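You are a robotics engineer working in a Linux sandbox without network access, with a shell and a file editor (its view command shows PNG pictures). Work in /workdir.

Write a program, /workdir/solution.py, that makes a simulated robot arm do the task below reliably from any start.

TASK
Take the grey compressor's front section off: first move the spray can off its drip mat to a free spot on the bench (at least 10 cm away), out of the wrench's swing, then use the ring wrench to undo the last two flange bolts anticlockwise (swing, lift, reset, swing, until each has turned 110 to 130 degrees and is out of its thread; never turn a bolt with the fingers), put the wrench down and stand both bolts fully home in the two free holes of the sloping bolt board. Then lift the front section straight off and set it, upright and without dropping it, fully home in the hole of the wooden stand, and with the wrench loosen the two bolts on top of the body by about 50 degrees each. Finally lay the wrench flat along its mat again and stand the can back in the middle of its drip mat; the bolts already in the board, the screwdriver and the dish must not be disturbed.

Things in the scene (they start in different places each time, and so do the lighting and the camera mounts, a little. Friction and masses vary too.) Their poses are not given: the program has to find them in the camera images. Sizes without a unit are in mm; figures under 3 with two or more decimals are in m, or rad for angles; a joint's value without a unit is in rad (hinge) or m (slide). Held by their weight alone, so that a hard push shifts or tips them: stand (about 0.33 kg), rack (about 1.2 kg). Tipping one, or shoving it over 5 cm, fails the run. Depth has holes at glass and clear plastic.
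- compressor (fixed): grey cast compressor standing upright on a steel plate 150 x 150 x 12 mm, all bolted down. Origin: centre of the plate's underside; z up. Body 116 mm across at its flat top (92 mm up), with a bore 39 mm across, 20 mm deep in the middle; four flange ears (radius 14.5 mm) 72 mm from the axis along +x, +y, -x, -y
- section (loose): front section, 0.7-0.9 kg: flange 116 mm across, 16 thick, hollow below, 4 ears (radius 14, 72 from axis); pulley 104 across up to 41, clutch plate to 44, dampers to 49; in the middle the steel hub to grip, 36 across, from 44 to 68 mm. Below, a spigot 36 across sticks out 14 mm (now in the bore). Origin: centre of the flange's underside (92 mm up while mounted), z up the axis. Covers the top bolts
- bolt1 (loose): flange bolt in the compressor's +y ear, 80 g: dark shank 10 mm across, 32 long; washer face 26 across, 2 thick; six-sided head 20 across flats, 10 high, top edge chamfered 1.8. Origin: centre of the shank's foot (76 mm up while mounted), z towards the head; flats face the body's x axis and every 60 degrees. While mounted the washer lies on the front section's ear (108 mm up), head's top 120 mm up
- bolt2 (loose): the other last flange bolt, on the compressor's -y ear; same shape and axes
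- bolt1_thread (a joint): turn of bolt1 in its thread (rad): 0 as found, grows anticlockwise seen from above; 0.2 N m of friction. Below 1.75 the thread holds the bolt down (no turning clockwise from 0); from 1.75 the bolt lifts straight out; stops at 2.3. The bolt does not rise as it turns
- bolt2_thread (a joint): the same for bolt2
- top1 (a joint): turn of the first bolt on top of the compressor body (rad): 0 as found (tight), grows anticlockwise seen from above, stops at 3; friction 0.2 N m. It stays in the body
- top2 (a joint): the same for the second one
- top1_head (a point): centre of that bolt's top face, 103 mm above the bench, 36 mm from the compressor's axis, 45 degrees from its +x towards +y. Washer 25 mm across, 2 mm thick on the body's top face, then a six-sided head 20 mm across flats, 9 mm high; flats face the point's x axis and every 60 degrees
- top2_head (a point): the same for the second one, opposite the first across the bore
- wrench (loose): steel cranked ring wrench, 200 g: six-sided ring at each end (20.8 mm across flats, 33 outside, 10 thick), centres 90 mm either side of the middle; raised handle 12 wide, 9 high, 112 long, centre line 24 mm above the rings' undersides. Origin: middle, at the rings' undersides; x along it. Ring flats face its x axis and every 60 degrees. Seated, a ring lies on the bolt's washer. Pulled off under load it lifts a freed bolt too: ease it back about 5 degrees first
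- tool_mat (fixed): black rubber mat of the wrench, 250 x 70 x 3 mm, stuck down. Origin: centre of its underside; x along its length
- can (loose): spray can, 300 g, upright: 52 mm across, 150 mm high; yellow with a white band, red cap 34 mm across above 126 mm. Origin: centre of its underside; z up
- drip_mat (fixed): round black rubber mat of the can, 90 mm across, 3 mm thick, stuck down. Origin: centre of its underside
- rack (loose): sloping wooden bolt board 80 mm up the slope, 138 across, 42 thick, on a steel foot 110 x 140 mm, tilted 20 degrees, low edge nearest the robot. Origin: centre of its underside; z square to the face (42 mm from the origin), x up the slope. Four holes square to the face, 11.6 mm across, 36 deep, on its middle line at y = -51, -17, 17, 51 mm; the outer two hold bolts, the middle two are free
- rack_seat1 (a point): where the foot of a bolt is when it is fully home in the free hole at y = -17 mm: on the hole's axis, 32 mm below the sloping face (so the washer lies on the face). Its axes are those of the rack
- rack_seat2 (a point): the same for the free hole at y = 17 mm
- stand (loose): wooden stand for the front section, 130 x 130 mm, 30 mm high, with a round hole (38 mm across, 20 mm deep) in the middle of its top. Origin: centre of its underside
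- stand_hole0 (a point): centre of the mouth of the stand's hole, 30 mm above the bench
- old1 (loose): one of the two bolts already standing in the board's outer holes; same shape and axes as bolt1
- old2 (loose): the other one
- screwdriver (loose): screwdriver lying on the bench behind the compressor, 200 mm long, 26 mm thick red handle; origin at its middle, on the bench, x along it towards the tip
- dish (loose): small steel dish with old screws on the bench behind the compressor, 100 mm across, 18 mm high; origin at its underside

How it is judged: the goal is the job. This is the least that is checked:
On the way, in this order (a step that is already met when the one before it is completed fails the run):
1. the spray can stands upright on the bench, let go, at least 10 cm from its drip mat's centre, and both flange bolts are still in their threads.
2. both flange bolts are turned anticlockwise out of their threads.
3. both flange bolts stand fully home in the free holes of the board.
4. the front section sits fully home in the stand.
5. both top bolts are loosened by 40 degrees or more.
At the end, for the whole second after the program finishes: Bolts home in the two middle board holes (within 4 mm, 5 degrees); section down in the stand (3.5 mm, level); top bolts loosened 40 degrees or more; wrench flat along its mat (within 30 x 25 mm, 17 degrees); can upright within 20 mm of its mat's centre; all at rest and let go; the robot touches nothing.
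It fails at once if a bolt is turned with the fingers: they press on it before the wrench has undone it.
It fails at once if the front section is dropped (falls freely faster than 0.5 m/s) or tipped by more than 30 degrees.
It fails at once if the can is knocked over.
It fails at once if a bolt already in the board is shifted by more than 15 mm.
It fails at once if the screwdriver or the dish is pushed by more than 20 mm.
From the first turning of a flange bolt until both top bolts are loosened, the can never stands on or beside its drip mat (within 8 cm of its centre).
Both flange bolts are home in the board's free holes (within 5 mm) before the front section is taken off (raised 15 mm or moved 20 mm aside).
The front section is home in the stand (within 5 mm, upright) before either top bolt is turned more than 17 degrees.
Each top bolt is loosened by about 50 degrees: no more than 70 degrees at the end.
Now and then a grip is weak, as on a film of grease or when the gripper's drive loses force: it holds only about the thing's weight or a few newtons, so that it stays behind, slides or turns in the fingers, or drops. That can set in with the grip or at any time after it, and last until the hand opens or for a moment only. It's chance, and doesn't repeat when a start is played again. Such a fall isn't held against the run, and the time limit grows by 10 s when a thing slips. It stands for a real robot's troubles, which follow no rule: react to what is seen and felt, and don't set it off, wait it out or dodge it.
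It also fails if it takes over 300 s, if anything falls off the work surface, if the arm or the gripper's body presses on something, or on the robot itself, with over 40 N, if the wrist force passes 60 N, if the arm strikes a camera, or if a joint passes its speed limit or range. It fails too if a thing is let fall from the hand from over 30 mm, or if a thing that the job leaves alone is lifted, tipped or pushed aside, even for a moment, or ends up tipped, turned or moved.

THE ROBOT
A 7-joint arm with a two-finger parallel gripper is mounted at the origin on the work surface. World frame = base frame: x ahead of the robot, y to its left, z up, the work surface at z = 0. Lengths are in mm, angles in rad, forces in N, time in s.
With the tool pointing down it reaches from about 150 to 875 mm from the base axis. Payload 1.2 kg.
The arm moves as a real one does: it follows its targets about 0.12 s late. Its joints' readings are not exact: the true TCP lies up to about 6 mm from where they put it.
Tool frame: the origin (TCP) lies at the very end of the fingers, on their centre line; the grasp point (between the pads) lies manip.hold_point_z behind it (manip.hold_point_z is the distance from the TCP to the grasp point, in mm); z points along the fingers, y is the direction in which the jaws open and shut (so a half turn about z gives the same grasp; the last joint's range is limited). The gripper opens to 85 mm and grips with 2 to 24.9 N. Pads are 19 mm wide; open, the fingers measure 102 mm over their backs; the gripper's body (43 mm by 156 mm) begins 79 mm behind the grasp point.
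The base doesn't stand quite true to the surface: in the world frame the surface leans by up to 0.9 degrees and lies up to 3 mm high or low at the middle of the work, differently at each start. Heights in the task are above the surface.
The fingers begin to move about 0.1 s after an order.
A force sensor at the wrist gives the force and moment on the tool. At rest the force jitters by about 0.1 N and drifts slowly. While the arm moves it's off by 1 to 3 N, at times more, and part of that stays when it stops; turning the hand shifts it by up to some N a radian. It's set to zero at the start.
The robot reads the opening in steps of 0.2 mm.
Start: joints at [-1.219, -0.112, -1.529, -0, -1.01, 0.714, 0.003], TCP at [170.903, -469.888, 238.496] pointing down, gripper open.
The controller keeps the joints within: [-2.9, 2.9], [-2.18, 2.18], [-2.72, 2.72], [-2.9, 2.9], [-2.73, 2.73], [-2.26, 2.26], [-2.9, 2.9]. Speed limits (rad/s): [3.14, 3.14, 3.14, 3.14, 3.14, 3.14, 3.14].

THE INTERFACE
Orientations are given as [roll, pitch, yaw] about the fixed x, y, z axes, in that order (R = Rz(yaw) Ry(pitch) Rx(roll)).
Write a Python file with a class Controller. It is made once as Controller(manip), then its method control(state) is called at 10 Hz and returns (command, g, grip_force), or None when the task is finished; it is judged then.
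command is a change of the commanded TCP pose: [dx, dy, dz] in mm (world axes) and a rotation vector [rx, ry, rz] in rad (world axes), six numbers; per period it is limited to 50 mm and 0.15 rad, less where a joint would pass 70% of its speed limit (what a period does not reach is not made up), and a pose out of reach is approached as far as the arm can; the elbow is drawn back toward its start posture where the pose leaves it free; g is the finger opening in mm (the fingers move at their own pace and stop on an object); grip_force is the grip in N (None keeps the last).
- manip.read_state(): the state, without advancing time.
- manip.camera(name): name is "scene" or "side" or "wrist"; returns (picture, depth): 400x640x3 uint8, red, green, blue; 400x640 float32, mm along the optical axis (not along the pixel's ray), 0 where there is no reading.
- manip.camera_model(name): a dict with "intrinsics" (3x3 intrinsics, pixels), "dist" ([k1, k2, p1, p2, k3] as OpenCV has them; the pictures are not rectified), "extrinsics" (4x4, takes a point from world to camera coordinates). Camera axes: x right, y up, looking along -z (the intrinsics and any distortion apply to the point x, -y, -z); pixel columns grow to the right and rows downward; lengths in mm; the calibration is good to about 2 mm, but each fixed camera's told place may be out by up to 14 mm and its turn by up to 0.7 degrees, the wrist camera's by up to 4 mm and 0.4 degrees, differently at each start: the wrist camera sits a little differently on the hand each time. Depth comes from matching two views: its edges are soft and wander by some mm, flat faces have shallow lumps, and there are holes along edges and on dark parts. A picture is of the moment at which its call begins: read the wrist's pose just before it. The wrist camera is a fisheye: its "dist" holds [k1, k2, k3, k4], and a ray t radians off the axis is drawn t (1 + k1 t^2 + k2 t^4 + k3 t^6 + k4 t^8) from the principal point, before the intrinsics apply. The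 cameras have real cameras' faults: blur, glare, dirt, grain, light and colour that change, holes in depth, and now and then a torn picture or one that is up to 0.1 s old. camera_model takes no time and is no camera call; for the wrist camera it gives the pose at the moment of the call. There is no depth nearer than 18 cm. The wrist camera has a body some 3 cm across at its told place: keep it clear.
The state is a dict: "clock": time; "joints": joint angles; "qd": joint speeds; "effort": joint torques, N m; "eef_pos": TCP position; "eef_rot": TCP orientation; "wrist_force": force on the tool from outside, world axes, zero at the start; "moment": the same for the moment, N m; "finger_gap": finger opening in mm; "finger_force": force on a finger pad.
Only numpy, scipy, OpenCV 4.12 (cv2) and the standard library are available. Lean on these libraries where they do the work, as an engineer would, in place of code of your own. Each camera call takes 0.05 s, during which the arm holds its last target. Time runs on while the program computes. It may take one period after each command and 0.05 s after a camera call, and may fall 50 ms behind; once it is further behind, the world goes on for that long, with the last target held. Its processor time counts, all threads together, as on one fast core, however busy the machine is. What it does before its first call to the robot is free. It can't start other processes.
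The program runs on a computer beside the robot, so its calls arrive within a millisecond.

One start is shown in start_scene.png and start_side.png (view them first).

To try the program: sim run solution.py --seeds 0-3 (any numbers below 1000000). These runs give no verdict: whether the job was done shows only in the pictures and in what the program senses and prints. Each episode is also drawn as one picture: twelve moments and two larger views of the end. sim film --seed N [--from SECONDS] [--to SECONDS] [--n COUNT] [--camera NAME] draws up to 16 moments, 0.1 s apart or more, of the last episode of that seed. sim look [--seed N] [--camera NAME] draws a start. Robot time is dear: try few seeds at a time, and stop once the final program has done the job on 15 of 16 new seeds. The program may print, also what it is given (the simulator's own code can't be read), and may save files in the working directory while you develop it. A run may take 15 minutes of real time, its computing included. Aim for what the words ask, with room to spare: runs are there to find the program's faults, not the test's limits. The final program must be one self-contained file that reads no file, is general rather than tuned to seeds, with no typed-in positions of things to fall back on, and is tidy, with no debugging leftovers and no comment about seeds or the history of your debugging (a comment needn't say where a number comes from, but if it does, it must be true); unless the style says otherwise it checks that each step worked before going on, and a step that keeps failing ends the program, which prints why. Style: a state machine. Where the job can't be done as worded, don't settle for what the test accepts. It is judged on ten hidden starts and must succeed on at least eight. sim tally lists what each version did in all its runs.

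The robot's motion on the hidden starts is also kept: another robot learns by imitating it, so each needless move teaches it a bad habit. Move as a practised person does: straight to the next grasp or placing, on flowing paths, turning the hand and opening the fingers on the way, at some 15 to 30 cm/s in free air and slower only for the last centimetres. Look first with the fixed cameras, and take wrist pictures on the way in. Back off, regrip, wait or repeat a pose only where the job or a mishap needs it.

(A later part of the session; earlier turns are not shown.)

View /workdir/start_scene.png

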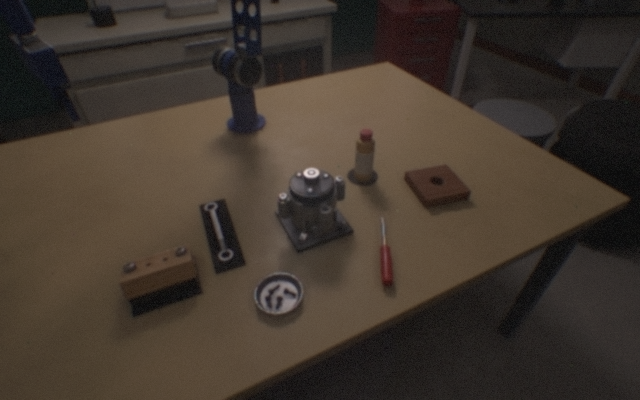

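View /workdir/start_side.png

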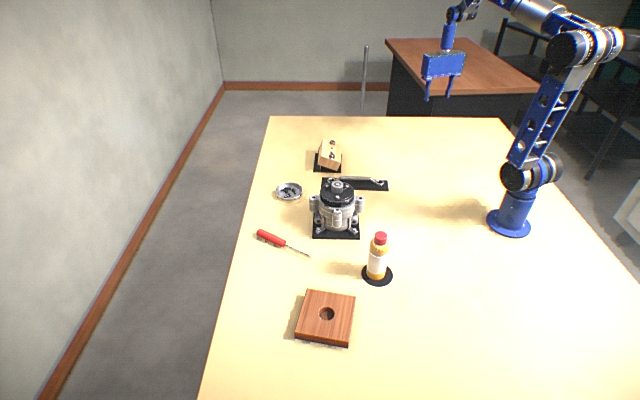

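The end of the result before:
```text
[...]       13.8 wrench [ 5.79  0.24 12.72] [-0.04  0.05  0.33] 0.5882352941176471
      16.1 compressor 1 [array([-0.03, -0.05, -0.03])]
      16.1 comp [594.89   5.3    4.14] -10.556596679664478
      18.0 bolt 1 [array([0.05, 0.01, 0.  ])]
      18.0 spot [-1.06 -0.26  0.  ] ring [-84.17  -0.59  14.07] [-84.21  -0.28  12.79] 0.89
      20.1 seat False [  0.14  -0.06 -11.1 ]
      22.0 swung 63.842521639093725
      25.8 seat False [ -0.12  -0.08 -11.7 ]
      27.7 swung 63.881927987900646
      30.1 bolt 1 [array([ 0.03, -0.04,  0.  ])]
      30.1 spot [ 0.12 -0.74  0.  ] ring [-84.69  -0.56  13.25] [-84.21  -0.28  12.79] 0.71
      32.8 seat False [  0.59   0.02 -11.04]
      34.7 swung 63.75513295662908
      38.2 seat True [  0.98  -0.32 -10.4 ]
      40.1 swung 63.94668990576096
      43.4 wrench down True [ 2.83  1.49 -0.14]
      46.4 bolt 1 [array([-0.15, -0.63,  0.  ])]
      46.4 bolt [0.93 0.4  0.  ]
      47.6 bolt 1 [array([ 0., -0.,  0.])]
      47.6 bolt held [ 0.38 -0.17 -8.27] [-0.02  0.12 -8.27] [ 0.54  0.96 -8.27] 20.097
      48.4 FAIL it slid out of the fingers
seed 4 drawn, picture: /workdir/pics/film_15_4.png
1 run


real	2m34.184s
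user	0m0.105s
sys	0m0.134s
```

```bash
cd /workdir; python3 dev/lib.py v 4 17.9 50; python3 dev/lib.py tr 4 18.5 23.5;echo; python3 dev/lib.py tr 4 37 50
```

View /workdir/pics/a.png

```text
18.57 571.0 152.3 162.8 h-70.1 |e   0.0  -6.8   2.9 |r   0.1  -0.0   0.1 |F  -0.5  -0.4  -2.3 |M   0.01   0.02  -0.01 |11.8 24.9
18.67 577.2 154.5 159.2 h-70.2 |e   0.1  -1.7   7.0 |r   0.2  -0.0   0.1 |F  -0.7   0.5  -1.8 |M   0.08   0.02  -0.00 |11.8 24.9
18.77 577.7 154.8 154.0 h-70.2 |e  -0.0  -1.2   8.2 |r  -0.2   0.0   0.0 |F  -0.4  -0.5  -1.8 |M  -0.08   0.02   0.01 |11.8 24.9
18.87 581.4 155.8 149.6 h-70.2 |e   0.3   2.7   6.7 |r   0.4  -0.0   0.0 |F  -0.0   0.5  -2.5 |M   0.07   0.00   0.00 |11.8 24.9
18.97 580.2 155.5 145.4 h-70.2 |e   0.2   1.5   4.9 |r   0.2  -0.0  -0.0 |F  -0.0   0.2  -2.1 |M   0.01   0.03   0.00 |11.8 24.9
19.07 578.3 155.0 142.1 h-70.2 |e   0.0  -0.5   2.3 |r  -0.1   0.0   0.0 |F  -0.3  -0.2  -2.4 |M  -0.04   0.02   0.00 |11.8 24.9
19.17 579.4 155.3 140.6 h-70.2 |e   0.1   0.6   2.6 |r   0.1  -0.0   0.0 |F  -0.2   0.2  -2.2 |M   0.01   0.03   0.00 |11.8 24.9
19.27 579.6 155.3 138.7 h-70.2 |e   0.1   0.8   2.6 |r   0.1  -0.0   0.0 |F  -0.0   0.0  -2.3 |M   0.01   0.01   0.01 |11.8 24.9
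19.37 578.9 155.2 136.6 h-70.2 |e   0.1   0.1   2.4 |r   0.0  -0.0   0.0 |F  -0.2  -0.0  -2.0 |M  -0.00   0.02  -0.01 |11.8 24.9
19.47 578.3 155.0 134.5 h-70.2 |e   0.0  -0.6   2.2 |r  -0.1   0.0   0.0 |F  -0.3  -0.2  -2.2 |M  -0.02   0.02   0.00 |11.8 24.9
19.57 578.6 155.1 132.6 h-70.2 |e   0.0  -0.2   2.1 |r  -0.0  -0.0   0.0 |F  -0.4   0.0  -2.2 |M   0.00   0.03  -0.01 |11.8 24.9
19.67 578.7 155.1 130.7 h-70.2 |e   0.0  -0.2   2.1 |r  -0.0  -0.0   0.0 |F  -0.2   0.1  -2.0 |M  -0.01   0.03   0.01 |11.8 24.9
19.77 578.7 155.1 128.8 h-70.2 |e   0.0  -0.2   2.1 |r  -0.0  -0.0   0.0 |F  -0.5  -0.2  -2.2 |M   0.00   0.02   0.00 |11.8 24.9
19.87 578.7 155.1 126.9 h-70.2 |e   0.0  -0.1   2.1 |r  -0.0  -0.0   0.0 |F  -0.2   0.0  -2.1 |M  -0.01   0.02  -0.00 |11.8 24.9
19.97 579.0 155.2 125.8 h-70.4 |e   0.0   0.2   0.9 |r   0.0  -0.0  -0.1 |F  -0.7  -0.1  -0.6 |M  -0.03  -0.04   0.00 |11.8 24.9
20.07 579.2 155.2 125.7 h-70.4 |e   0.1   0.4   0.9 |r   0.1  -0.0  -0.2 |F  -0.4  -0.1  -0.5 |M  -0.04  -0.09  -0.01 |11.8 24.9
20.22 579.1 155.2 125.5 h-70.2 |e   0.1   1.1  -0.0 |r   0.1  -0.0  -0.6 |F  -0.5   0.0   0.1 |M  -0.06  -0.11  -0.02 |11.8 24.9
20.32 578.6 155.0 124.8 h-69.5 |e   0.1   3.0  -0.8 |r   0.0  -0.0  -1.5 |F  -0.3  -0.2   1.5 |M  -0.09  -0.20  -0.05 |11.8 24.9
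20.42 576.4 154.4 124.2 h-67.9 |e  -0.2   4.5  -1.4 |r  -0.0  -0.0  -2.4 |F  -0.2   0.3   0.8 |M  -0.01  -0.21  -0.04 |11.8 24.9
20.52 573.0 153.1 124.1 h-65.5 |e  -0.3   5.7  -1.4 |r  -0.1  -0.0  -3.4 |F  -0.1  -0.1   1.1 |M  -0.06  -0.26  -0.04 |11.8 24.9
20.62 568.8 151.0 124.2 h-62.3 |e  -0.3   7.0  -1.3 |r  -0.0  -0.0  -4.2 |F  -0.1   0.1   1.1 |M  -0.03  -0.20  -0.09 |11.8 24.9
20.72 564.5 148.6 124.3 h-58.6 |e  -0.3   8.7  -1.3 |r   0.1  -0.0  -5.1 |F  -0.2  -0.1   0.8 |M  -0.02  -0.14  -0.25 |11.8 25.0
20.82 558.9 145.0 124.3 h-54.2 |e  -0.4   9.4  -1.3 |r   0.1  -0.0  -5.6 |F  -0.4  -0.2   0.9 |M  -0.00  -0.13  -0.24 |11.8 25.0
20.92 553.3 140.7 124.4 h-49.3 |e  -0.4   9.9  -1.2 |r   0.1  -0.0  -5.9 |F  -0.5  -0.5   0.3 |M  -0.01  -0.13  -0.24 |11.8 25.0
21.02 547.7 135.6 124.4 h-44.2 |e  -0.4  10.2  -1.1 |r   0.0  -0.0  -6.1 |F  -0.6  -0.2   0.8 |M  -0.01  -0.12  -0.25 |11.8 25.0
21.12 542.4 129.8 124.5 h-38.9 |e  -0.4  10.2  -1.1 |r   0.0  -0.0  -6.1 |F  -0.6   0.1   0.5 |M  -0.01  -0.11  -0.24 |11.8 25.0
21.22 537.7 123.6 124.6 h-33.6 |e  -0.4  10.0  -1.0 |r   0.0   0.0  -6.0 |F  -0.6   0.4   0.6 |M   0.00  -0.09  -0.24 |11.8 25.0
21.32 533.7 117.1 124.6 h-28.4 |e  -0.3   9.6  -0.9 |r   0.0   0.0  -5.8 |F  -0.5   0.6   1.2 |M   0.02  -0.09  -0.24 |11.8 25.0
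21.42 530.5 110.6 124.7 h-23.5 |e  -0.2   9.0  -0.9 |r   0.0   0.0  -5.4 |F  -0.6   0.4   0.9 |M   0.02  -0.08  -0.23 |11.8 25.0
21.52 528.0 104.3 124.7 h-19.0 |e  -0.1   8.2  -0.8 |r   0.0   0.0  -4.9 |F  -1.3   0.4   1.2 |M   0.05  -0.04  -0.22 |11.8 25.0
21.62 526.2  98.6 124.8 h-14.9 |e   0.0   7.1  -0.8 |r   0.0   0.0  -4.2 |F  -1.2   0.1   0.9 |M   0.06  -0.04  -0.21 |11.8 25.0
21.72 525.0  93.7 124.8 h-11.6 |e   0.1   5.8  -0.8 |r   0.0   0.1  -3.4 |F  -1.3   0.3   0.9 |M   0.09  -0.02  -0.20 |11.8 25.0
21.82 524.3  89.9 124.8 h-9.0 |e   0.2   4.2  -0.8 |r   0.0   0.1  -2.4 |F  -1.2   0.6   1.0 |M   0.11  -0.01  -0.19 |11.8 25.0
21.92 523.9  87.3 124.8 h-7.2 |e   0.3   2.5  -0.7 |r   0.0   0.1  -1.3 |F  -1.2   0.5   1.4 |M   0.12  -0.02  -0.18 |11.8 25.0
22.02 523.7  86.1 124.9 h-6.4 |e   0.3   1.2  -0.7 |r   0.0   0.0  -0.4 |F  -0.4   1.1   0.9 |M   0.13  -0.05  -0.18 |11.8 25.0
22.17 523.7  85.9 125.0 h-6.5 |e   0.3  -2.6  -0.6 |r   0.1  -0.0   2.0 |F  -0.4   1.1   0.4 |M   0.20  -0.04  -0.10 |11.8 24.9
22.27 524.0  88.2 125.0 h-8.3 |e   0.2  -3.9  -0.6 |r   0.1  -0.1   2.7 |F   0.1   0.5  -0.3 |M   0.09  -0.06  -0.01 |11.8 24.9
22.37 524.4  91.1 124.8 h-10.1 |e   0.2  -1.0  -0.7 |r   0.1  -0.3   0.9 |F   1.0   0.7  -0.4 |M   0.02  -0.18  -0.06 |11.8 24.9
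22.47 524.4  91.8 124.7 h-10.7 |e   0.1  -0.4  -1.5 |r   0.1  -0.2   0.3 |F   0.7   0.4  -0.3 |M   0.06  -0.30  -0.01 |11.8 24.9
22.57 524.2  91.8 125.4 h-10.8 |e  -0.2  -0.4  -3.2 |r   0.1  -0.1   0.2 |F   1.1   0.3  -1.6 |M   0.07  -0.23  -0.01 |11.8 24.9
22.67 523.3  91.4 127.1 h-10.9 |e  -0.9  -0.9  -6.7 |r  -0.0   0.1   0.0 |F   1.2   0.6  -3.4 |M   0.08  -0.13   0.00 |11.8 24.9
22.77 523.1  90.8 130.7 h-10.7 |e  -1.0  -1.6  -8.7 |r  -0.1   0.3   0.3 |F   0.4   0.4  -2.6 |M   0.06  -0.07  -0.00 |11.8 24.9
22.87 523.1  90.6 135.6 h-10.9 |e  -1.0  -2.2  -8.4 |r  -0.1   0.4   0.4 |F   0.1  -0.1  -2.5 |M   0.04  -0.01   0.00 |11.8 24.9
22.97 523.9  91.2 140.9 h-11.7 |e  -0.6  -3.5  -4.0 |r  -0.1   0.3   1.0 |F   0.2   0.1  -2.2 |M   0.03   0.01   0.00 |11.8 24.9
23.07 525.4  92.2 143.6 h-12.9 |e   0.4  -6.1  -1.3 |r  -0.1   0.1   2.4 |F   0.5  -0.7  -2.7 |M  -0.06  -0.05   0.00 |11.8 24.9
23.17 525.7  96.1 145.7 h-15.5 |e  -0.5  -8.4   0.9 |r  -0.1   0.1   4.1 |F   0.2   0.2  -2.3 |M   0.00  -0.00   0.01 |11.8 24.9
23.27 526.3 101.6 146.3 h-19.6 |e  -1.6 -11.5   1.4 |r  -0.2   0.2   5.8 |F   0.0  -0.0  -2.0 |M  -0.03   0.03   0.01 |11.8 24.9
23.37 529.8 109.1 146.5 h-25.1 |e  -1.2 -13.4   1.6 |r  -0.2   0.2   7.2 |F   0.1   0.0  -2.6 |M   0.01  -0.01   0.00 |11.8 24.9
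23.47 534.5 117.6 146.5 h-31.6 |e  -1.0 -14.0   1.6 |r  -0.2   0.1   7.7 |F  -0.2  -0.1  -2.4 |M   0.00   0.01  -0.01 |11.8 24.9

37.07 500.6 -49.1 145.5 h-10.0 |e   1.3   2.1   5.0 |r   0.0  -0.3   0.3 |F   0.6   0.4  -3.0 |M   0.03   0.01  -0.01 |11.8 24.8
37.17 499.7 -49.9 143.2 h-10.1 |e   0.5   1.2   3.4 |r   0.0  -0.2   0.1 |F   0.1   0.0  -2.7 |M   0.03  -0.01   0.00 |11.8 24.8
37.27 498.9 -50.7 142.0 h-10.2 |e  -0.1   0.3   2.2 |r   0.0  -0.1   0.0 |F  -0.1   0.2  -2.3 |M   0.02  -0.00   0.01 |11.8 24.8
37.37 498.5 -51.6 141.1 h-10.3 |e  -0.4  -0.7   3.1 |r   0.0  -0.0  -0.1 |F   0.1   0.5  -2.2 |M   0.04  -0.00  -0.00 |11.8 24.8
37.47 498.6 -52.6 139.0 h-10.4 |e  -0.1  -1.6   2.9 |r   0.0  -0.0  -0.2 |F   0.2   0.5  -2.2 |M   0.01  -0.01  -0.00 |11.8 24.8
37.57 498.6 -52.6 136.7 h-10.4 |e  -0.1  -1.6   2.5 |r  -0.0  -0.0  -0.2 |F   0.1   0.1  -2.4 |M  -0.00  -0.00   0.01 |11.8 24.8
37.67 498.7 -52.5 134.6 h-10.3 |e  -0.1  -1.5   2.2 |r  -0.0   0.0  -0.1 |F   0.1   0.1  -2.3 |M   0.02  -0.01   0.01 |11.8 24.8
37.77 499.3 -52.5 133.2 h-10.3 |e   0.6  -1.5   2.8 |r  -0.0  -0.1  -0.1 |F   0.1   0.1   0.1 |M   0.02  -0.06  -0.00 |11.8 24.8
37.87 500.4 -52.3 132.1 h-10.4 |e   1.7  -1.0   3.4 |r  -0.0  -0.3  -0.2 |F  -0.7  -0.4   1.0 |M  -0.02  -0.10  -0.04 |11.8 24.9
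37.97 501.0 -52.0 130.1 h-10.4 |e   2.2  -0.6   3.4 |r   0.0  -0.4  -0.1 |F  -0.3  -0.2   0.8 |M  -0.03  -0.14  -0.02 |11.8 24.9
38.07 500.5 -51.8 127.8 h-10.3 |e   1.7  -0.5   2.9 |r  -0.0  -0.3  -0.1 |F  -0.0  -0.6   0.9 |M  -0.06  -0.20  -0.03 |11.8 24.9
38.17 499.9 -51.4 126.2 h-10.2 |e   1.0  -0.2  -1.6 |r  -0.0  -0.2   0.0 |F  -0.4   0.1   0.5 |M   0.00  -0.16  -0.01 |11.8 24.9
38.32 499.2 -51.1 126.3 h-10.1 |e   0.3   0.8  -2.2 |r  -0.0  -0.0  -0.4 |F   0.2  -0.2   0.5 |M  -0.03  -0.21  -0.02 |11.8 24.9
38.42 497.1 -51.1 125.8 h-9.4 |e  -1.8   2.8  -2.7 |r  -0.0   0.3  -1.4 |F   0.3  -0.0  -2.0 |M  -0.05  -0.04  -0.06 |11.8 24.9
38.52 496.1 -53.1 125.8 h-7.8 |e  -2.5   4.6  -2.7 |r  -0.0   0.5  -2.4 |F  -0.4   0.1  -2.0 |M  -0.07  -0.02  -0.06 |11.8 24.9
38.62 495.7 -56.8 125.8 h-5.4 |e  -2.5   5.8  -2.7 |r   0.0   0.5  -3.3 |F  -0.2  -0.7  -2.2 |M  -0.08  -0.01  -0.06 |11.8 24.9
38.72 495.3 -61.6 125.8 h-2.2 |e  -2.6   7.0  -2.7 |r   0.0   0.4  -4.1 |F  -0.1  -0.5  -2.2 |M  -0.12  -0.03  -0.08 |11.8 24.9
38.82 495.1 -67.6 125.5 h1.6 |e  -2.7   7.9  -3.0 |r   0.0   0.4  -4.8 |F  -0.8  -0.7  -2.0 |M  -0.13  -0.05  -0.09 |11.8 24.9
38.92 495.5 -74.4 125.3 h6.1 |e  -2.8   8.5  -3.2 |r  -0.0   0.4  -5.3 |F  -0.6  -0.9  -1.1 |M  -0.14  -0.10  -0.10 |11.8 24.9
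39.02 496.5 -81.8 125.4 h10.9 |e  -2.9   8.8  -3.1 |r  -0.0   0.4  -5.7 |F  -0.0  -0.4  -1.1 |M  -0.15  -0.09  -0.10 |11.8 24.9
39.12 498.3 -89.6 125.5 h16.0 |e  -2.9   8.9  -3.0 |r  -0.1   0.4  -5.9 |F   0.0  -0.7  -1.2 |M  -0.15  -0.10  -0.08 |11.8 24.9
39.22 500.9 -97.2 125.5 h21.3 |e  -2.8   8.9  -3.0 |r  -0.1   0.4  -5.9 |F  -0.1  -0.4  -1.1 |M  -0.16  -0.10  -0.08 |11.8 24.9
39.32 504.1 -104.5 125.5 h26.6 |e  -2.8   8.8  -3.0 |r  -0.1   0.4  -5.8 |F   0.5  -0.6  -1.4 |M  -0.17  -0.08  -0.07 |11.8 24.9
39.42 507.9 -111.1 125.4 h31.8 |e  -2.6   8.7  -3.1 |r  -0.0   0.4  -5.6 |F  -0.3  -1.2  -0.8 |M  -0.19  -0.08  -0.11 |11.8 24.9
39.52 512.0 -117.1 125.4 h36.7 |e  -2.5   8.3  -3.1 |r   0.0   0.4  -5.2 |F   0.1  -1.5  -1.6 |M  -0.20  -0.06  -0.09 |11.8 24.9
39.62 516.2 -122.3 125.4 h41.2 |e  -2.3   7.7  -3.2 |r   0.0   0.3  -4.7 |F   1.1  -1.3  -1.7 |M  -0.22  -0.07  -0.10 |11.8 24.9
39.72 520.2 -126.8 125.4 h45.2 |e  -2.4   6.7  -3.2 |r   0.0   0.4  -4.0 |F   0.5  -1.8  -1.6 |M  -0.22  -0.06  -0.11 |11.8 24.9
39.82 523.8 -129.8 125.2 h48.6 |e  -2.0   5.9  -3.3 |r   0.1   0.3  -3.2 |F   0.3  -0.9  -1.7 |M  -0.22  -0.01  -0.12 |11.8 24.9
39.92 526.9 -132.5 125.3 h51.2 |e  -1.9   4.3  -3.3 |r   0.1   0.3  -2.3 |F  -0.2  -1.3  -1.7 |M  -0.24  -0.03  -0.13 |11.8 24.9
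40.02 528.9 -134.2 125.3 h52.9 |e  -1.9   2.6  -3.2 |r   0.1   0.3  -1.1 |F  -0.0  -1.5  -1.7 |M  -0.25  -0.03  -0.14 |11.8 24.9
40.12 529.9 -134.9 126.0 h53.7 |e  -1.9   1.3  -2.5 |r   0.1   0.3  -0.3 |F  -0.2  -1.4  -2.5 |M  -0.25   0.08  -0.13 |11.8 24.9
40.27 529.9 -134.7 126.5 h53.5 |e  -1.8  -2.2  -2.0 |r   0.2   0.3   2.0 |F  -0.8  -1.2  -2.6 |M  -0.17   0.23  -0.08 |11.8 24.9
40.37 528.4 -133.1 127.8 h51.7 |e  -1.4  -3.8  -0.7 |r   0.3   0.2   2.6 |F  -0.2  -0.5  -2.1 |M  -0.03   0.08  -0.01 |11.8 24.9
40.47 528.0 -129.4 128.7 h49.8 |e   1.2  -1.1   0.2 |r   0.3  -0.1   0.8 |F  -0.7  -0.8  -2.3 |M  -0.08   0.12  -0.07 |11.8 24.9
40.57 527.3 -128.9 128.7 h49.2 |e   1.1  -0.2  -0.6 |r   0.2  -0.1   0.2 |F   0.2  -0.5  -2.4 |M  -0.02   0.04  -0.04 |11.8 24.9
40.67 527.1 -129.0 129.4 h49.1 |e   0.9  -0.1  -2.6 |r   0.1  -0.1   0.1 |F   0.5  -0.4  -2.3 |M   0.00  -0.02  -0.01 |11.8 24.9
40.77 526.3 -128.9 130.7 h49.1 |e   0.5   0.5  -6.8 |r   0.1  -0.1   0.0 |F   0.8  -0.8  -2.4 |M  -0.03  -0.05   0.00 |11.8 24.9
40.87 522.7 -128.1 134.0 h49.1 |e  -1.2   3.6 -10.0 |r   0.6   0.2   0.0 |F   0.5  -0.3  -3.0 |M   0.04  -0.02  -0.01 |11.8 24.9
40.97 524.1 -128.6 141.3 h49.1 |e  -0.7   2.3 -12.1 |r   0.4   0.1   0.0 |F   0.9   0.2  -2.6 |M   0.01  -0.04  -0.01 |11.8 24.9
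41.07 526.9 -129.4 151.0 h49.0 |e   1.3   0.7  -7.8 |r  -0.1  -0.1   0.7 |F   0.5  -0.4  -2.7 |M  -0.02  -0.05   0.01 |11.8 24.9
41.17 526.8 -129.7 157.5 h48.6 |e   3.1   3.1  -2.4 |r   0.0  -0.0   2.2 |F   0.7   0.2  -2.0 |M   0.01  -0.04  -0.01 |11.8 24.9
41.27 526.7 -130.5 160.5 h46.9 |e   6.0   7.1   0.6 |r   0.1   0.0   3.8 |F   0.4  -0.4  -2.3 |M   0.04  -0.03  -0.00 |11.8 24.9
41.37 527.8 -135.3 162.0 h43.6 |e   8.0  10.1   2.2 |r  -0.0  -0.0   5.7 |F   0.6  -0.8  -1.8 |M   0.01  -0.04   0.01 |11.8 24.9
41.47 528.3 -143.0 162.2 h38.8 |e   8.4  13.9   2.3 |r   0.1   0.0   7.4 |F   1.3   0.2  -2.2 |M   0.09  -0.07   0.00 |11.8 24.9
41.57 530.0 -153.6 162.2 h32.6 |e   7.6  15.8   2.4 |r   0.0   0.0   8.3 |F   0.6   0.0  -2.1 |M   0.04  -0.03   0.00 |11.8 24.9
41.67 531.6 -165.3 162.2 h25.7 |e   5.7  16.8   2.4 |r   0.0   0.0   8.5 |F  -0.0   1.1  -2.0 |M   0.04  -0.03   0.01 |11.8 24.9
41.77 533.3 -177.3 162.1 h18.7 |e   3.2  15.2   3.3 |r   0.0  -0.0   7.4 |F   0.2   0.3  -1.8 |M   0.02  -0.03  -0.01 |11.8 24.9
41.87 534.7 -189.6 160.8 h12.3 |e   0.8  10.9   7.2 |r  -0.1  -0.1   5.7 |F   0.5   0.3  -1.5 |M   0.04  -0.01  -0.00 |11.8 24.9
41.97 536.0 -200.2 156.2 h7.5 |e  -0.2   6.1  12.3 |r  -0.3  -0.2   4.4 |F   0.5  -0.2  -1.5 |M  -0.06  -0.01  -0.01 |11.8 24.9
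42.07 537.6 -204.7 149.5 h3.9 |e   0.4   5.4  19.8 |r  -0.1  -0.2   3.0 |F   0.4   1.1  -1.7 |M   0.12  -0.00  -0.01 |11.8 24.9
42.17 540.5 -210.4 137.2 h1.3 |e   3.0   1.5  26.1 |r  -0.3  -0.6   1.7 |F   0.3  -0.6  -1.6 |M  -0.04   0.01  -0.01 |11.8 24.9
42.27 541.2 -212.6 118.2 h0.0 |e   3.6  -0.4  28.8 |r  -0.3  -0.6   0.6 |F   0.4  -0.9  -1.7 |M   0.01  -0.02  -0.01 |11.8 24.9
42.37 539.4 -212.6  94.6 h-0.4 |e   1.6  -0.3  27.0 |r  -0.1  -0.2   0.1 |F  -0.6   0.8  -2.2 |M   0.03  -0.01  -0.00 |11.8 24.9
42.47 537.9 -212.2  71.5 h-0.5 |e   0.0   0.1  22.7 |r  -0.0   0.1   0.0 |F   0.1   0.6  -2.5 |M   0.03  -0.00  -0.00 |11.8 24.9
42.57 537.3 -212.0  51.8 h-0.5 |e  -0.7   0.4  15.6 |r   0.0   0.2  -0.0 |F   0.2   0.0  -3.0 |M   0.03  -0.01  -0.00 |11.8 24.9
42.67 537.2 -212.0  38.3 h-0.5 |e  -0.7   0.4   8.8 |r   0.1   0.1  -0.0 |F   0.3   0.2  -2.4 |M   0.02  -0.02  -0.01 |11.8 24.9
42.77 538.0 -212.2  31.3 h-0.5 |e   0.0   0.2   5.0 |r   0.0   0.0  -0.0 |F   1.6   0.1  -0.1 |M   0.05   0.09  -0.02 |11.8 24.9
42.87 538.9 -212.0  28.4 h-0.5 |e   1.0   0.3   4.2 |r  -0.0  -0.1   0.0 |F   1.4   0.2   0.1 |M   0.05   0.15  -0.02 |11.8 24.9
42.97 539.6 -211.6  26.1 h-0.3 |e   1.7   0.8   3.8 |r  -0.1  -0.2   0.2 |F   1.1   0.2   0.0 |M   0.02   0.11  -0.01 |11.8 24.9
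43.07 540.2 -211.1  23.8 h-0.0 |e   2.3   1.3   3.5 |r  -0.1  -0.2   0.5 |F   1.2   0.3   0.6 |M   0.02   0.09  -0.01 |11.8 24.9
43.17 540.8 -210.6  21.4 h0.1 |e   2.9   1.8   3.1 |r  -0.1  -0.3   0.6 |F   1.1   0.4   0.5 |M   0.04   0.09   0.04 |11.8 24.9
43.27 540.7 -210.9  21.1 h-0.1 |e   2.8   1.5   4.9 |r  -0.0  -0.3   0.4 |F   1.3   1.2   7.6 |M   0.29   0.03   0.03 |11.8 24.9
43.37 540.7 -210.9  21.1 h-0.1 |e   2.8   1.5  -0.0 |r  -0.0  -0.3   0.4 |F   0.9   1.7   9.3 |M   0.38   0.12   0.06 |11.8 24.9
43.47 540.7 -210.9  21.1 h-0.1 |e   2.8   1.5  -0.0 |r  -0.0  -0.3   0.4 |F   1.5   1.6   8.3 |M   0.33  -0.01   0.06 |11.8 24.9
43.57 537.4 -211.4  19.9 h-0.4 |e  -0.6   1.0  -1.3 |r   0.1   0.2   0.1 |F  -0.1   0.7   0.9 |M   0.09   0.08  -0.00 |19.9 0.0
43.67 536.6 -213.6  19.9 h-0.6 |e  -1.3  -1.2  -2.5 |r   0.1   0.1  -0.1 |F  -0.0   0.1   0.8 |M   0.04   0.00   0.01 |31.9 0.0
43.77 536.4 -215.2  19.8 h-0.8 |e  -1.5  -2.9  -4.1 |r  -0.0   0.1  -0.3 |F   0.5  -0.7  -0.2 |M  -0.04   0.01   0.00 |33.7 0.0
43.87 534.7 -213.5  20.3 h-0.7 |e  -3.1  -1.2  -7.5 |r   0.1   0.3  -0.2 |F   0.8   0.4  -0.6 |M   0.06  -0.03   0.00 |34.0 0.0
43.97 533.5 -213.1  24.2 h-0.7 |e  -4.3  -0.8 -11.5 |r   0.2   0.5  -0.2 |F   0.7   0.2  -0.6 |M   0.03  -0.02   0.00 |34.0 0.0
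44.07 534.6 -212.9  33.3 h-0.7 |e  -3.2  -0.6 -16.3 |r   0.1   0.4  -0.2 |F   0.6   0.7  -0.7 |M   0.04  -0.02  -0.00 |34.0 0.0
44.17 536.4 -212.9  48.0 h-0.6 |e  -1.4  -0.5 -21.7 |r   0.1   0.2  -0.1 |F   0.9  -0.4   0.0 |M   0.04  -0.01  -0.00 |34.0 0.0
44.27 537.5 -212.8  68.3 h-0.6 |e  -0.4  -0.4 -27.3 |r   0.0   0.1  -0.0 |F  -0.2   0.0  -0.6 |M   0.03  -0.00   0.01 |34.0 0.0
44.37 538.2 -212.6  93.6 h-0.5 |e   0.3  -0.3 -28.4 |r  -0.0  -0.0  -0.1 |F  -0.2  -0.1  -0.5 |M   0.04  -0.00  -0.00 |34.0 0.0
44.47 539.0 -212.5 119.7 h-0.4 |e   0.6  -1.7 -24.0 |r  -0.1  -0.1  -0.7 |F   0.2   0.3   0.2 |M   0.03   0.01   0.00 |34.0 0.0
44.57 539.6 -211.0 142.1 h0.4 |e   0.0  -3.8 -19.0 |r  -0.1  -0.2  -1.9 |F  -0.0  -0.0   0.3 |M   0.02  -0.00   0.01 |34.0 0.0
44.67 540.1 -207.4 159.6 h2.2 |e  -1.3  -5.8 -14.5 |r  -0.1  -0.1  -3.2 |F   0.8  -0.3  -0.4 |M   0.02  -0.01  -0.01 |34.0 0.0
44.77 541.3 -201.9 172.8 h5.1 |e  -2.8  -7.7 -10.0 |r  -0.1  -0.1  -4.5 |F   0.5  -0.5   0.2 |M   0.01   0.01  -0.01 |34.0 0.0
44.87 543.5 -194.5 181.9 h9.2 |e  -4.5  -9.6  -5.1 |r  -0.1  -0.0  -5.7 |F  -0.1   0.3  -0.4 |M   0.01  -0.01  -0.01 |34.0 0.0
44.97 546.2 -185.0 186.7 h14.3 |e  -6.7 -11.2  -1.1 |r  -0.1  -0.0  -7.0 |F   0.2  -0.4  -0.3 |M   0.00   0.01  -0.01 |34.0 0.0
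45.07 549.4 -173.6 188.3 h20.5 |e  -8.8 -11.3  -0.0 |r  -0.0   0.0  -7.7 |F  -0.4   0.5  -0.2 |M   0.01  -0.01   0.00 |34.0 0.0
45.17 552.9 -161.2 188.8 h27.2 |e -10.3 -10.2   0.0 |r   0.0   0.0  -7.9 |F   0.6   0.1  -0.8 |M   0.03  -0.02  -0.00 |34.0 0.0
45.27 556.6 -148.6 189.6 h34.0 |e -11.5  -8.9   0.3 |r  -0.0   0.0  -7.9 |F   0.5   0.0  -0.2 |M   0.00  -0.03  -0.00 |34.0 0.0
45.37 560.3 -136.0 190.9 h40.9 |e -12.5  -7.3   1.0 |r  -0.1  -0.0  -7.9 |F   0.4  -0.2   0.5 |M   0.00  -0.03  -0.00 |34.0 0.0
45.47 563.9 -123.4 192.5 h47.8 |e -13.4  -5.6   2.2 |r  -0.1  -0.0  -7.8 |F   0.0   0.4  -0.2 |M  -0.00  -0.02  -0.02 |34.0 0.0
45.57 567.2 -110.7 193.5 h54.8 |e -14.2  -3.5   2.7 |r  -0.1  -0.0  -7.8 |F   0.5  -0.8  -0.7 |M   0.01  -0.03  -0.01 |34.0 0.0
45.67 570.5 -98.2 194.1 h61.7 |e -13.5  -1.1   2.8 |r  -0.0   0.0  -7.0 |F   0.0  -0.0  -0.0 |M   0.00  -0.03  -0.01 |34.0 0.0
45.77 574.0 -86.3 194.6 h67.9 |e -10.1   0.8   2.9 |r  -0.0   0.0  -5.4 |F   0.3  -0.4  -0.2 |M   0.00  -0.03  -0.01 |34.0 0.0
45.87 577.0 -75.0 194.9 h73.0 |e  -4.2   2.1   3.9 |r  -0.1   0.0  -3.6 |F  -0.3  -0.7   0.2 |M  -0.01  -0.03  -0.01 |34.0 0.0
45.97 578.8 -68.5 194.0 h76.3 |e  -1.2   2.3   7.9 |r  -0.1  -0.0  -2.2 |F   0.5  -0.3   0.3 |M  -0.01  -0.05  -0.01 |34.0 0.0
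46.07 582.1 -64.7 191.9 h78.5 |e   1.7  -0.1  15.1 |r  -0.4  -0.1  -0.9 |F   0.8  -0.1   1.2 |M  -0.01  -0.05  -0.01 |34.0 0.0
46.17 585.1 -63.9 183.1 h79.4 |e   2.9  -3.0  18.4 |r  -0.7  -0.1  -0.0 |F   0.4  -0.3   0.7 |M  -0.02  -0.05   0.00 |34.0 0.0
46.27 582.3 -64.0 169.9 h79.6 |e   2.3  -0.1  12.4 |r  -0.1  -0.0   0.2 |F   0.1  -0.0  -0.2 |M  -0.00  -0.04  -0.00 |34.0 0.0
46.37 581.4 -64.5 160.2 h79.6 |e   1.6   0.7   6.1 |r   0.1  -0.0   0.2 |F   0.3  -0.3  -0.1 |M  -0.01  -0.06  -0.00 |34.0 0.0
46.57 581.9 -66.6 154.0 h79.4 |e  -0.4  -0.1   4.7 |r  -0.0  -0.0  -0.0 |F   0.5  -0.4   0.4 |M  -0.02  -0.03  -0.01 |34.0 0.0
46.67 582.3 -67.8 149.6 h79.3 |e  -1.6  -0.5   8.8 |r  -0.1  -0.0  -0.1 |F   0.8  -0.4   0.7 |M  -0.01  -0.03  -0.00 |34.0 0.0
46.77 582.0 -69.0 141.7 h79.2 |e  -3.0  -0.2   9.7 |r  -0.0   0.0  -0.2 |F   0.7  -0.6   0.2 |M  -0.00  -0.05   0.00 |34.0 0.0
46.87 581.9 -68.5 132.8 h79.2 |e  -2.7   0.2   9.3 |r   0.0   0.0  -0.2 |F   1.2  -0.8   0.1 |M  -0.00  -0.06  -0.02 |34.0 0.0
46.97 581.9 -68.0 124.6 h79.3 |e  -2.3   0.4   6.1 |r   0.1   0.0  -0.2 |F   0.4  -0.9  -0.1 |M   0.00  -0.03   0.00 |34.0 0.0
47.07 582.1 -67.2 119.2 h79.3 |e  -1.5   0.4   2.8 |r   0.1   0.0  -0.1 |F   0.6  -0.6  -0.4 |M  -0.01  -0.04  -0.00 |34.0 0.0
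47.17 582.4 -66.6 116.8 h79.4 |e  -0.9   0.2   1.2 |r   0.0   0.0  -0.1 |F   0.3  -0.5   0.0 |M   0.02  -0.05  -0.01 |34.0 0.0
47.27 582.7 -66.2 116.0 h79.4 |e  -0.4  -0.0   0.3 |r   0.0   0.0  -0.0 |F   0.3  -0.5  -0.1 |M  -0.00  -0.02  -0.01 |34.0 0.0
47.37 582.9 -66.0 115.9 h79.5 |e  -0.1  -0.1   0.2 |r  -0.0   0.0   0.0 |F   0.3  -0.2   0.1 |M  -0.00  -0.03  -0.00 |25.9 0.0
47.47 582.9 -65.9 115.9 h79.4 |e  -0.0  -0.1   0.2 |r  -0.0   0.0  -0.0 |F   0.1  -0.3   0.3 |M   0.01  -0.03  -0.01 |20.1 25.1
47.57 582.9 -65.9 115.9 h79.4 |e  -0.0  -0.1   0.2 |r  -0.0   0.0  -0.0 |F   0.2  -0.3   0.3 |M   0.01  -0.00  -0.01 |20.1 25.1
47.77 582.9 -65.8 115.9 h79.4 |e   0.0  -0.1  -0.5 |r  -0.0   0.0  -0.0 |F  -0.0  -0.3   0.3 |M   0.02   0.03   0.00 |20.1 25.1
47.87 582.9 -65.8 115.9 h79.4 |e   0.0  -0.1  -2.8 |r  -0.0   0.0  -0.0 |F   0.1  -0.5   0.2 |M  -0.02   0.03  -0.00 |20.1 25.1
47.97 582.8 -65.8 115.9 h79.4 |e   0.0  -0.1  -8.3 |r  -0.0   0.0  -0.0 |F  -0.1  -1.0  -0.6 |M  -0.07   0.03  -0.00 |20.1 25.1
48.07 581.8 -66.0 117.1 h79.0 |e  -0.3   0.8 -16.0 |r   0.2   0.0  -0.4 |F  -0.1  -3.4 -12.2 |M  -0.68   0.05  -0.03 |20.1 25.0
48.17 580.4 -65.2 118.0 h79.1 |e   0.2   2.2 -24.0 |r   0.6   0.0  -0.4 |F   0.9  -7.7 -30.1 |M  -1.52  -0.15  -0.10 |19.9 24.6
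48.27 578.6 -64.5 119.3 h79.1 |e   0.5   3.8 -31.8 |r   1.0  -0.0  -0.4 |F   1.5 -11.1 -42.7 |M  -2.04  -0.27  -0.12 |19.9 23.5
48.37 579.2 -64.7 128.0 h79.2 |e   0.4   2.9 -36.1 |r   1.2   0.0  -0.2 |F   0.9  -6.6  -4.7 |M  -0.44  -0.08  -0.01 |13.2 0.0
```

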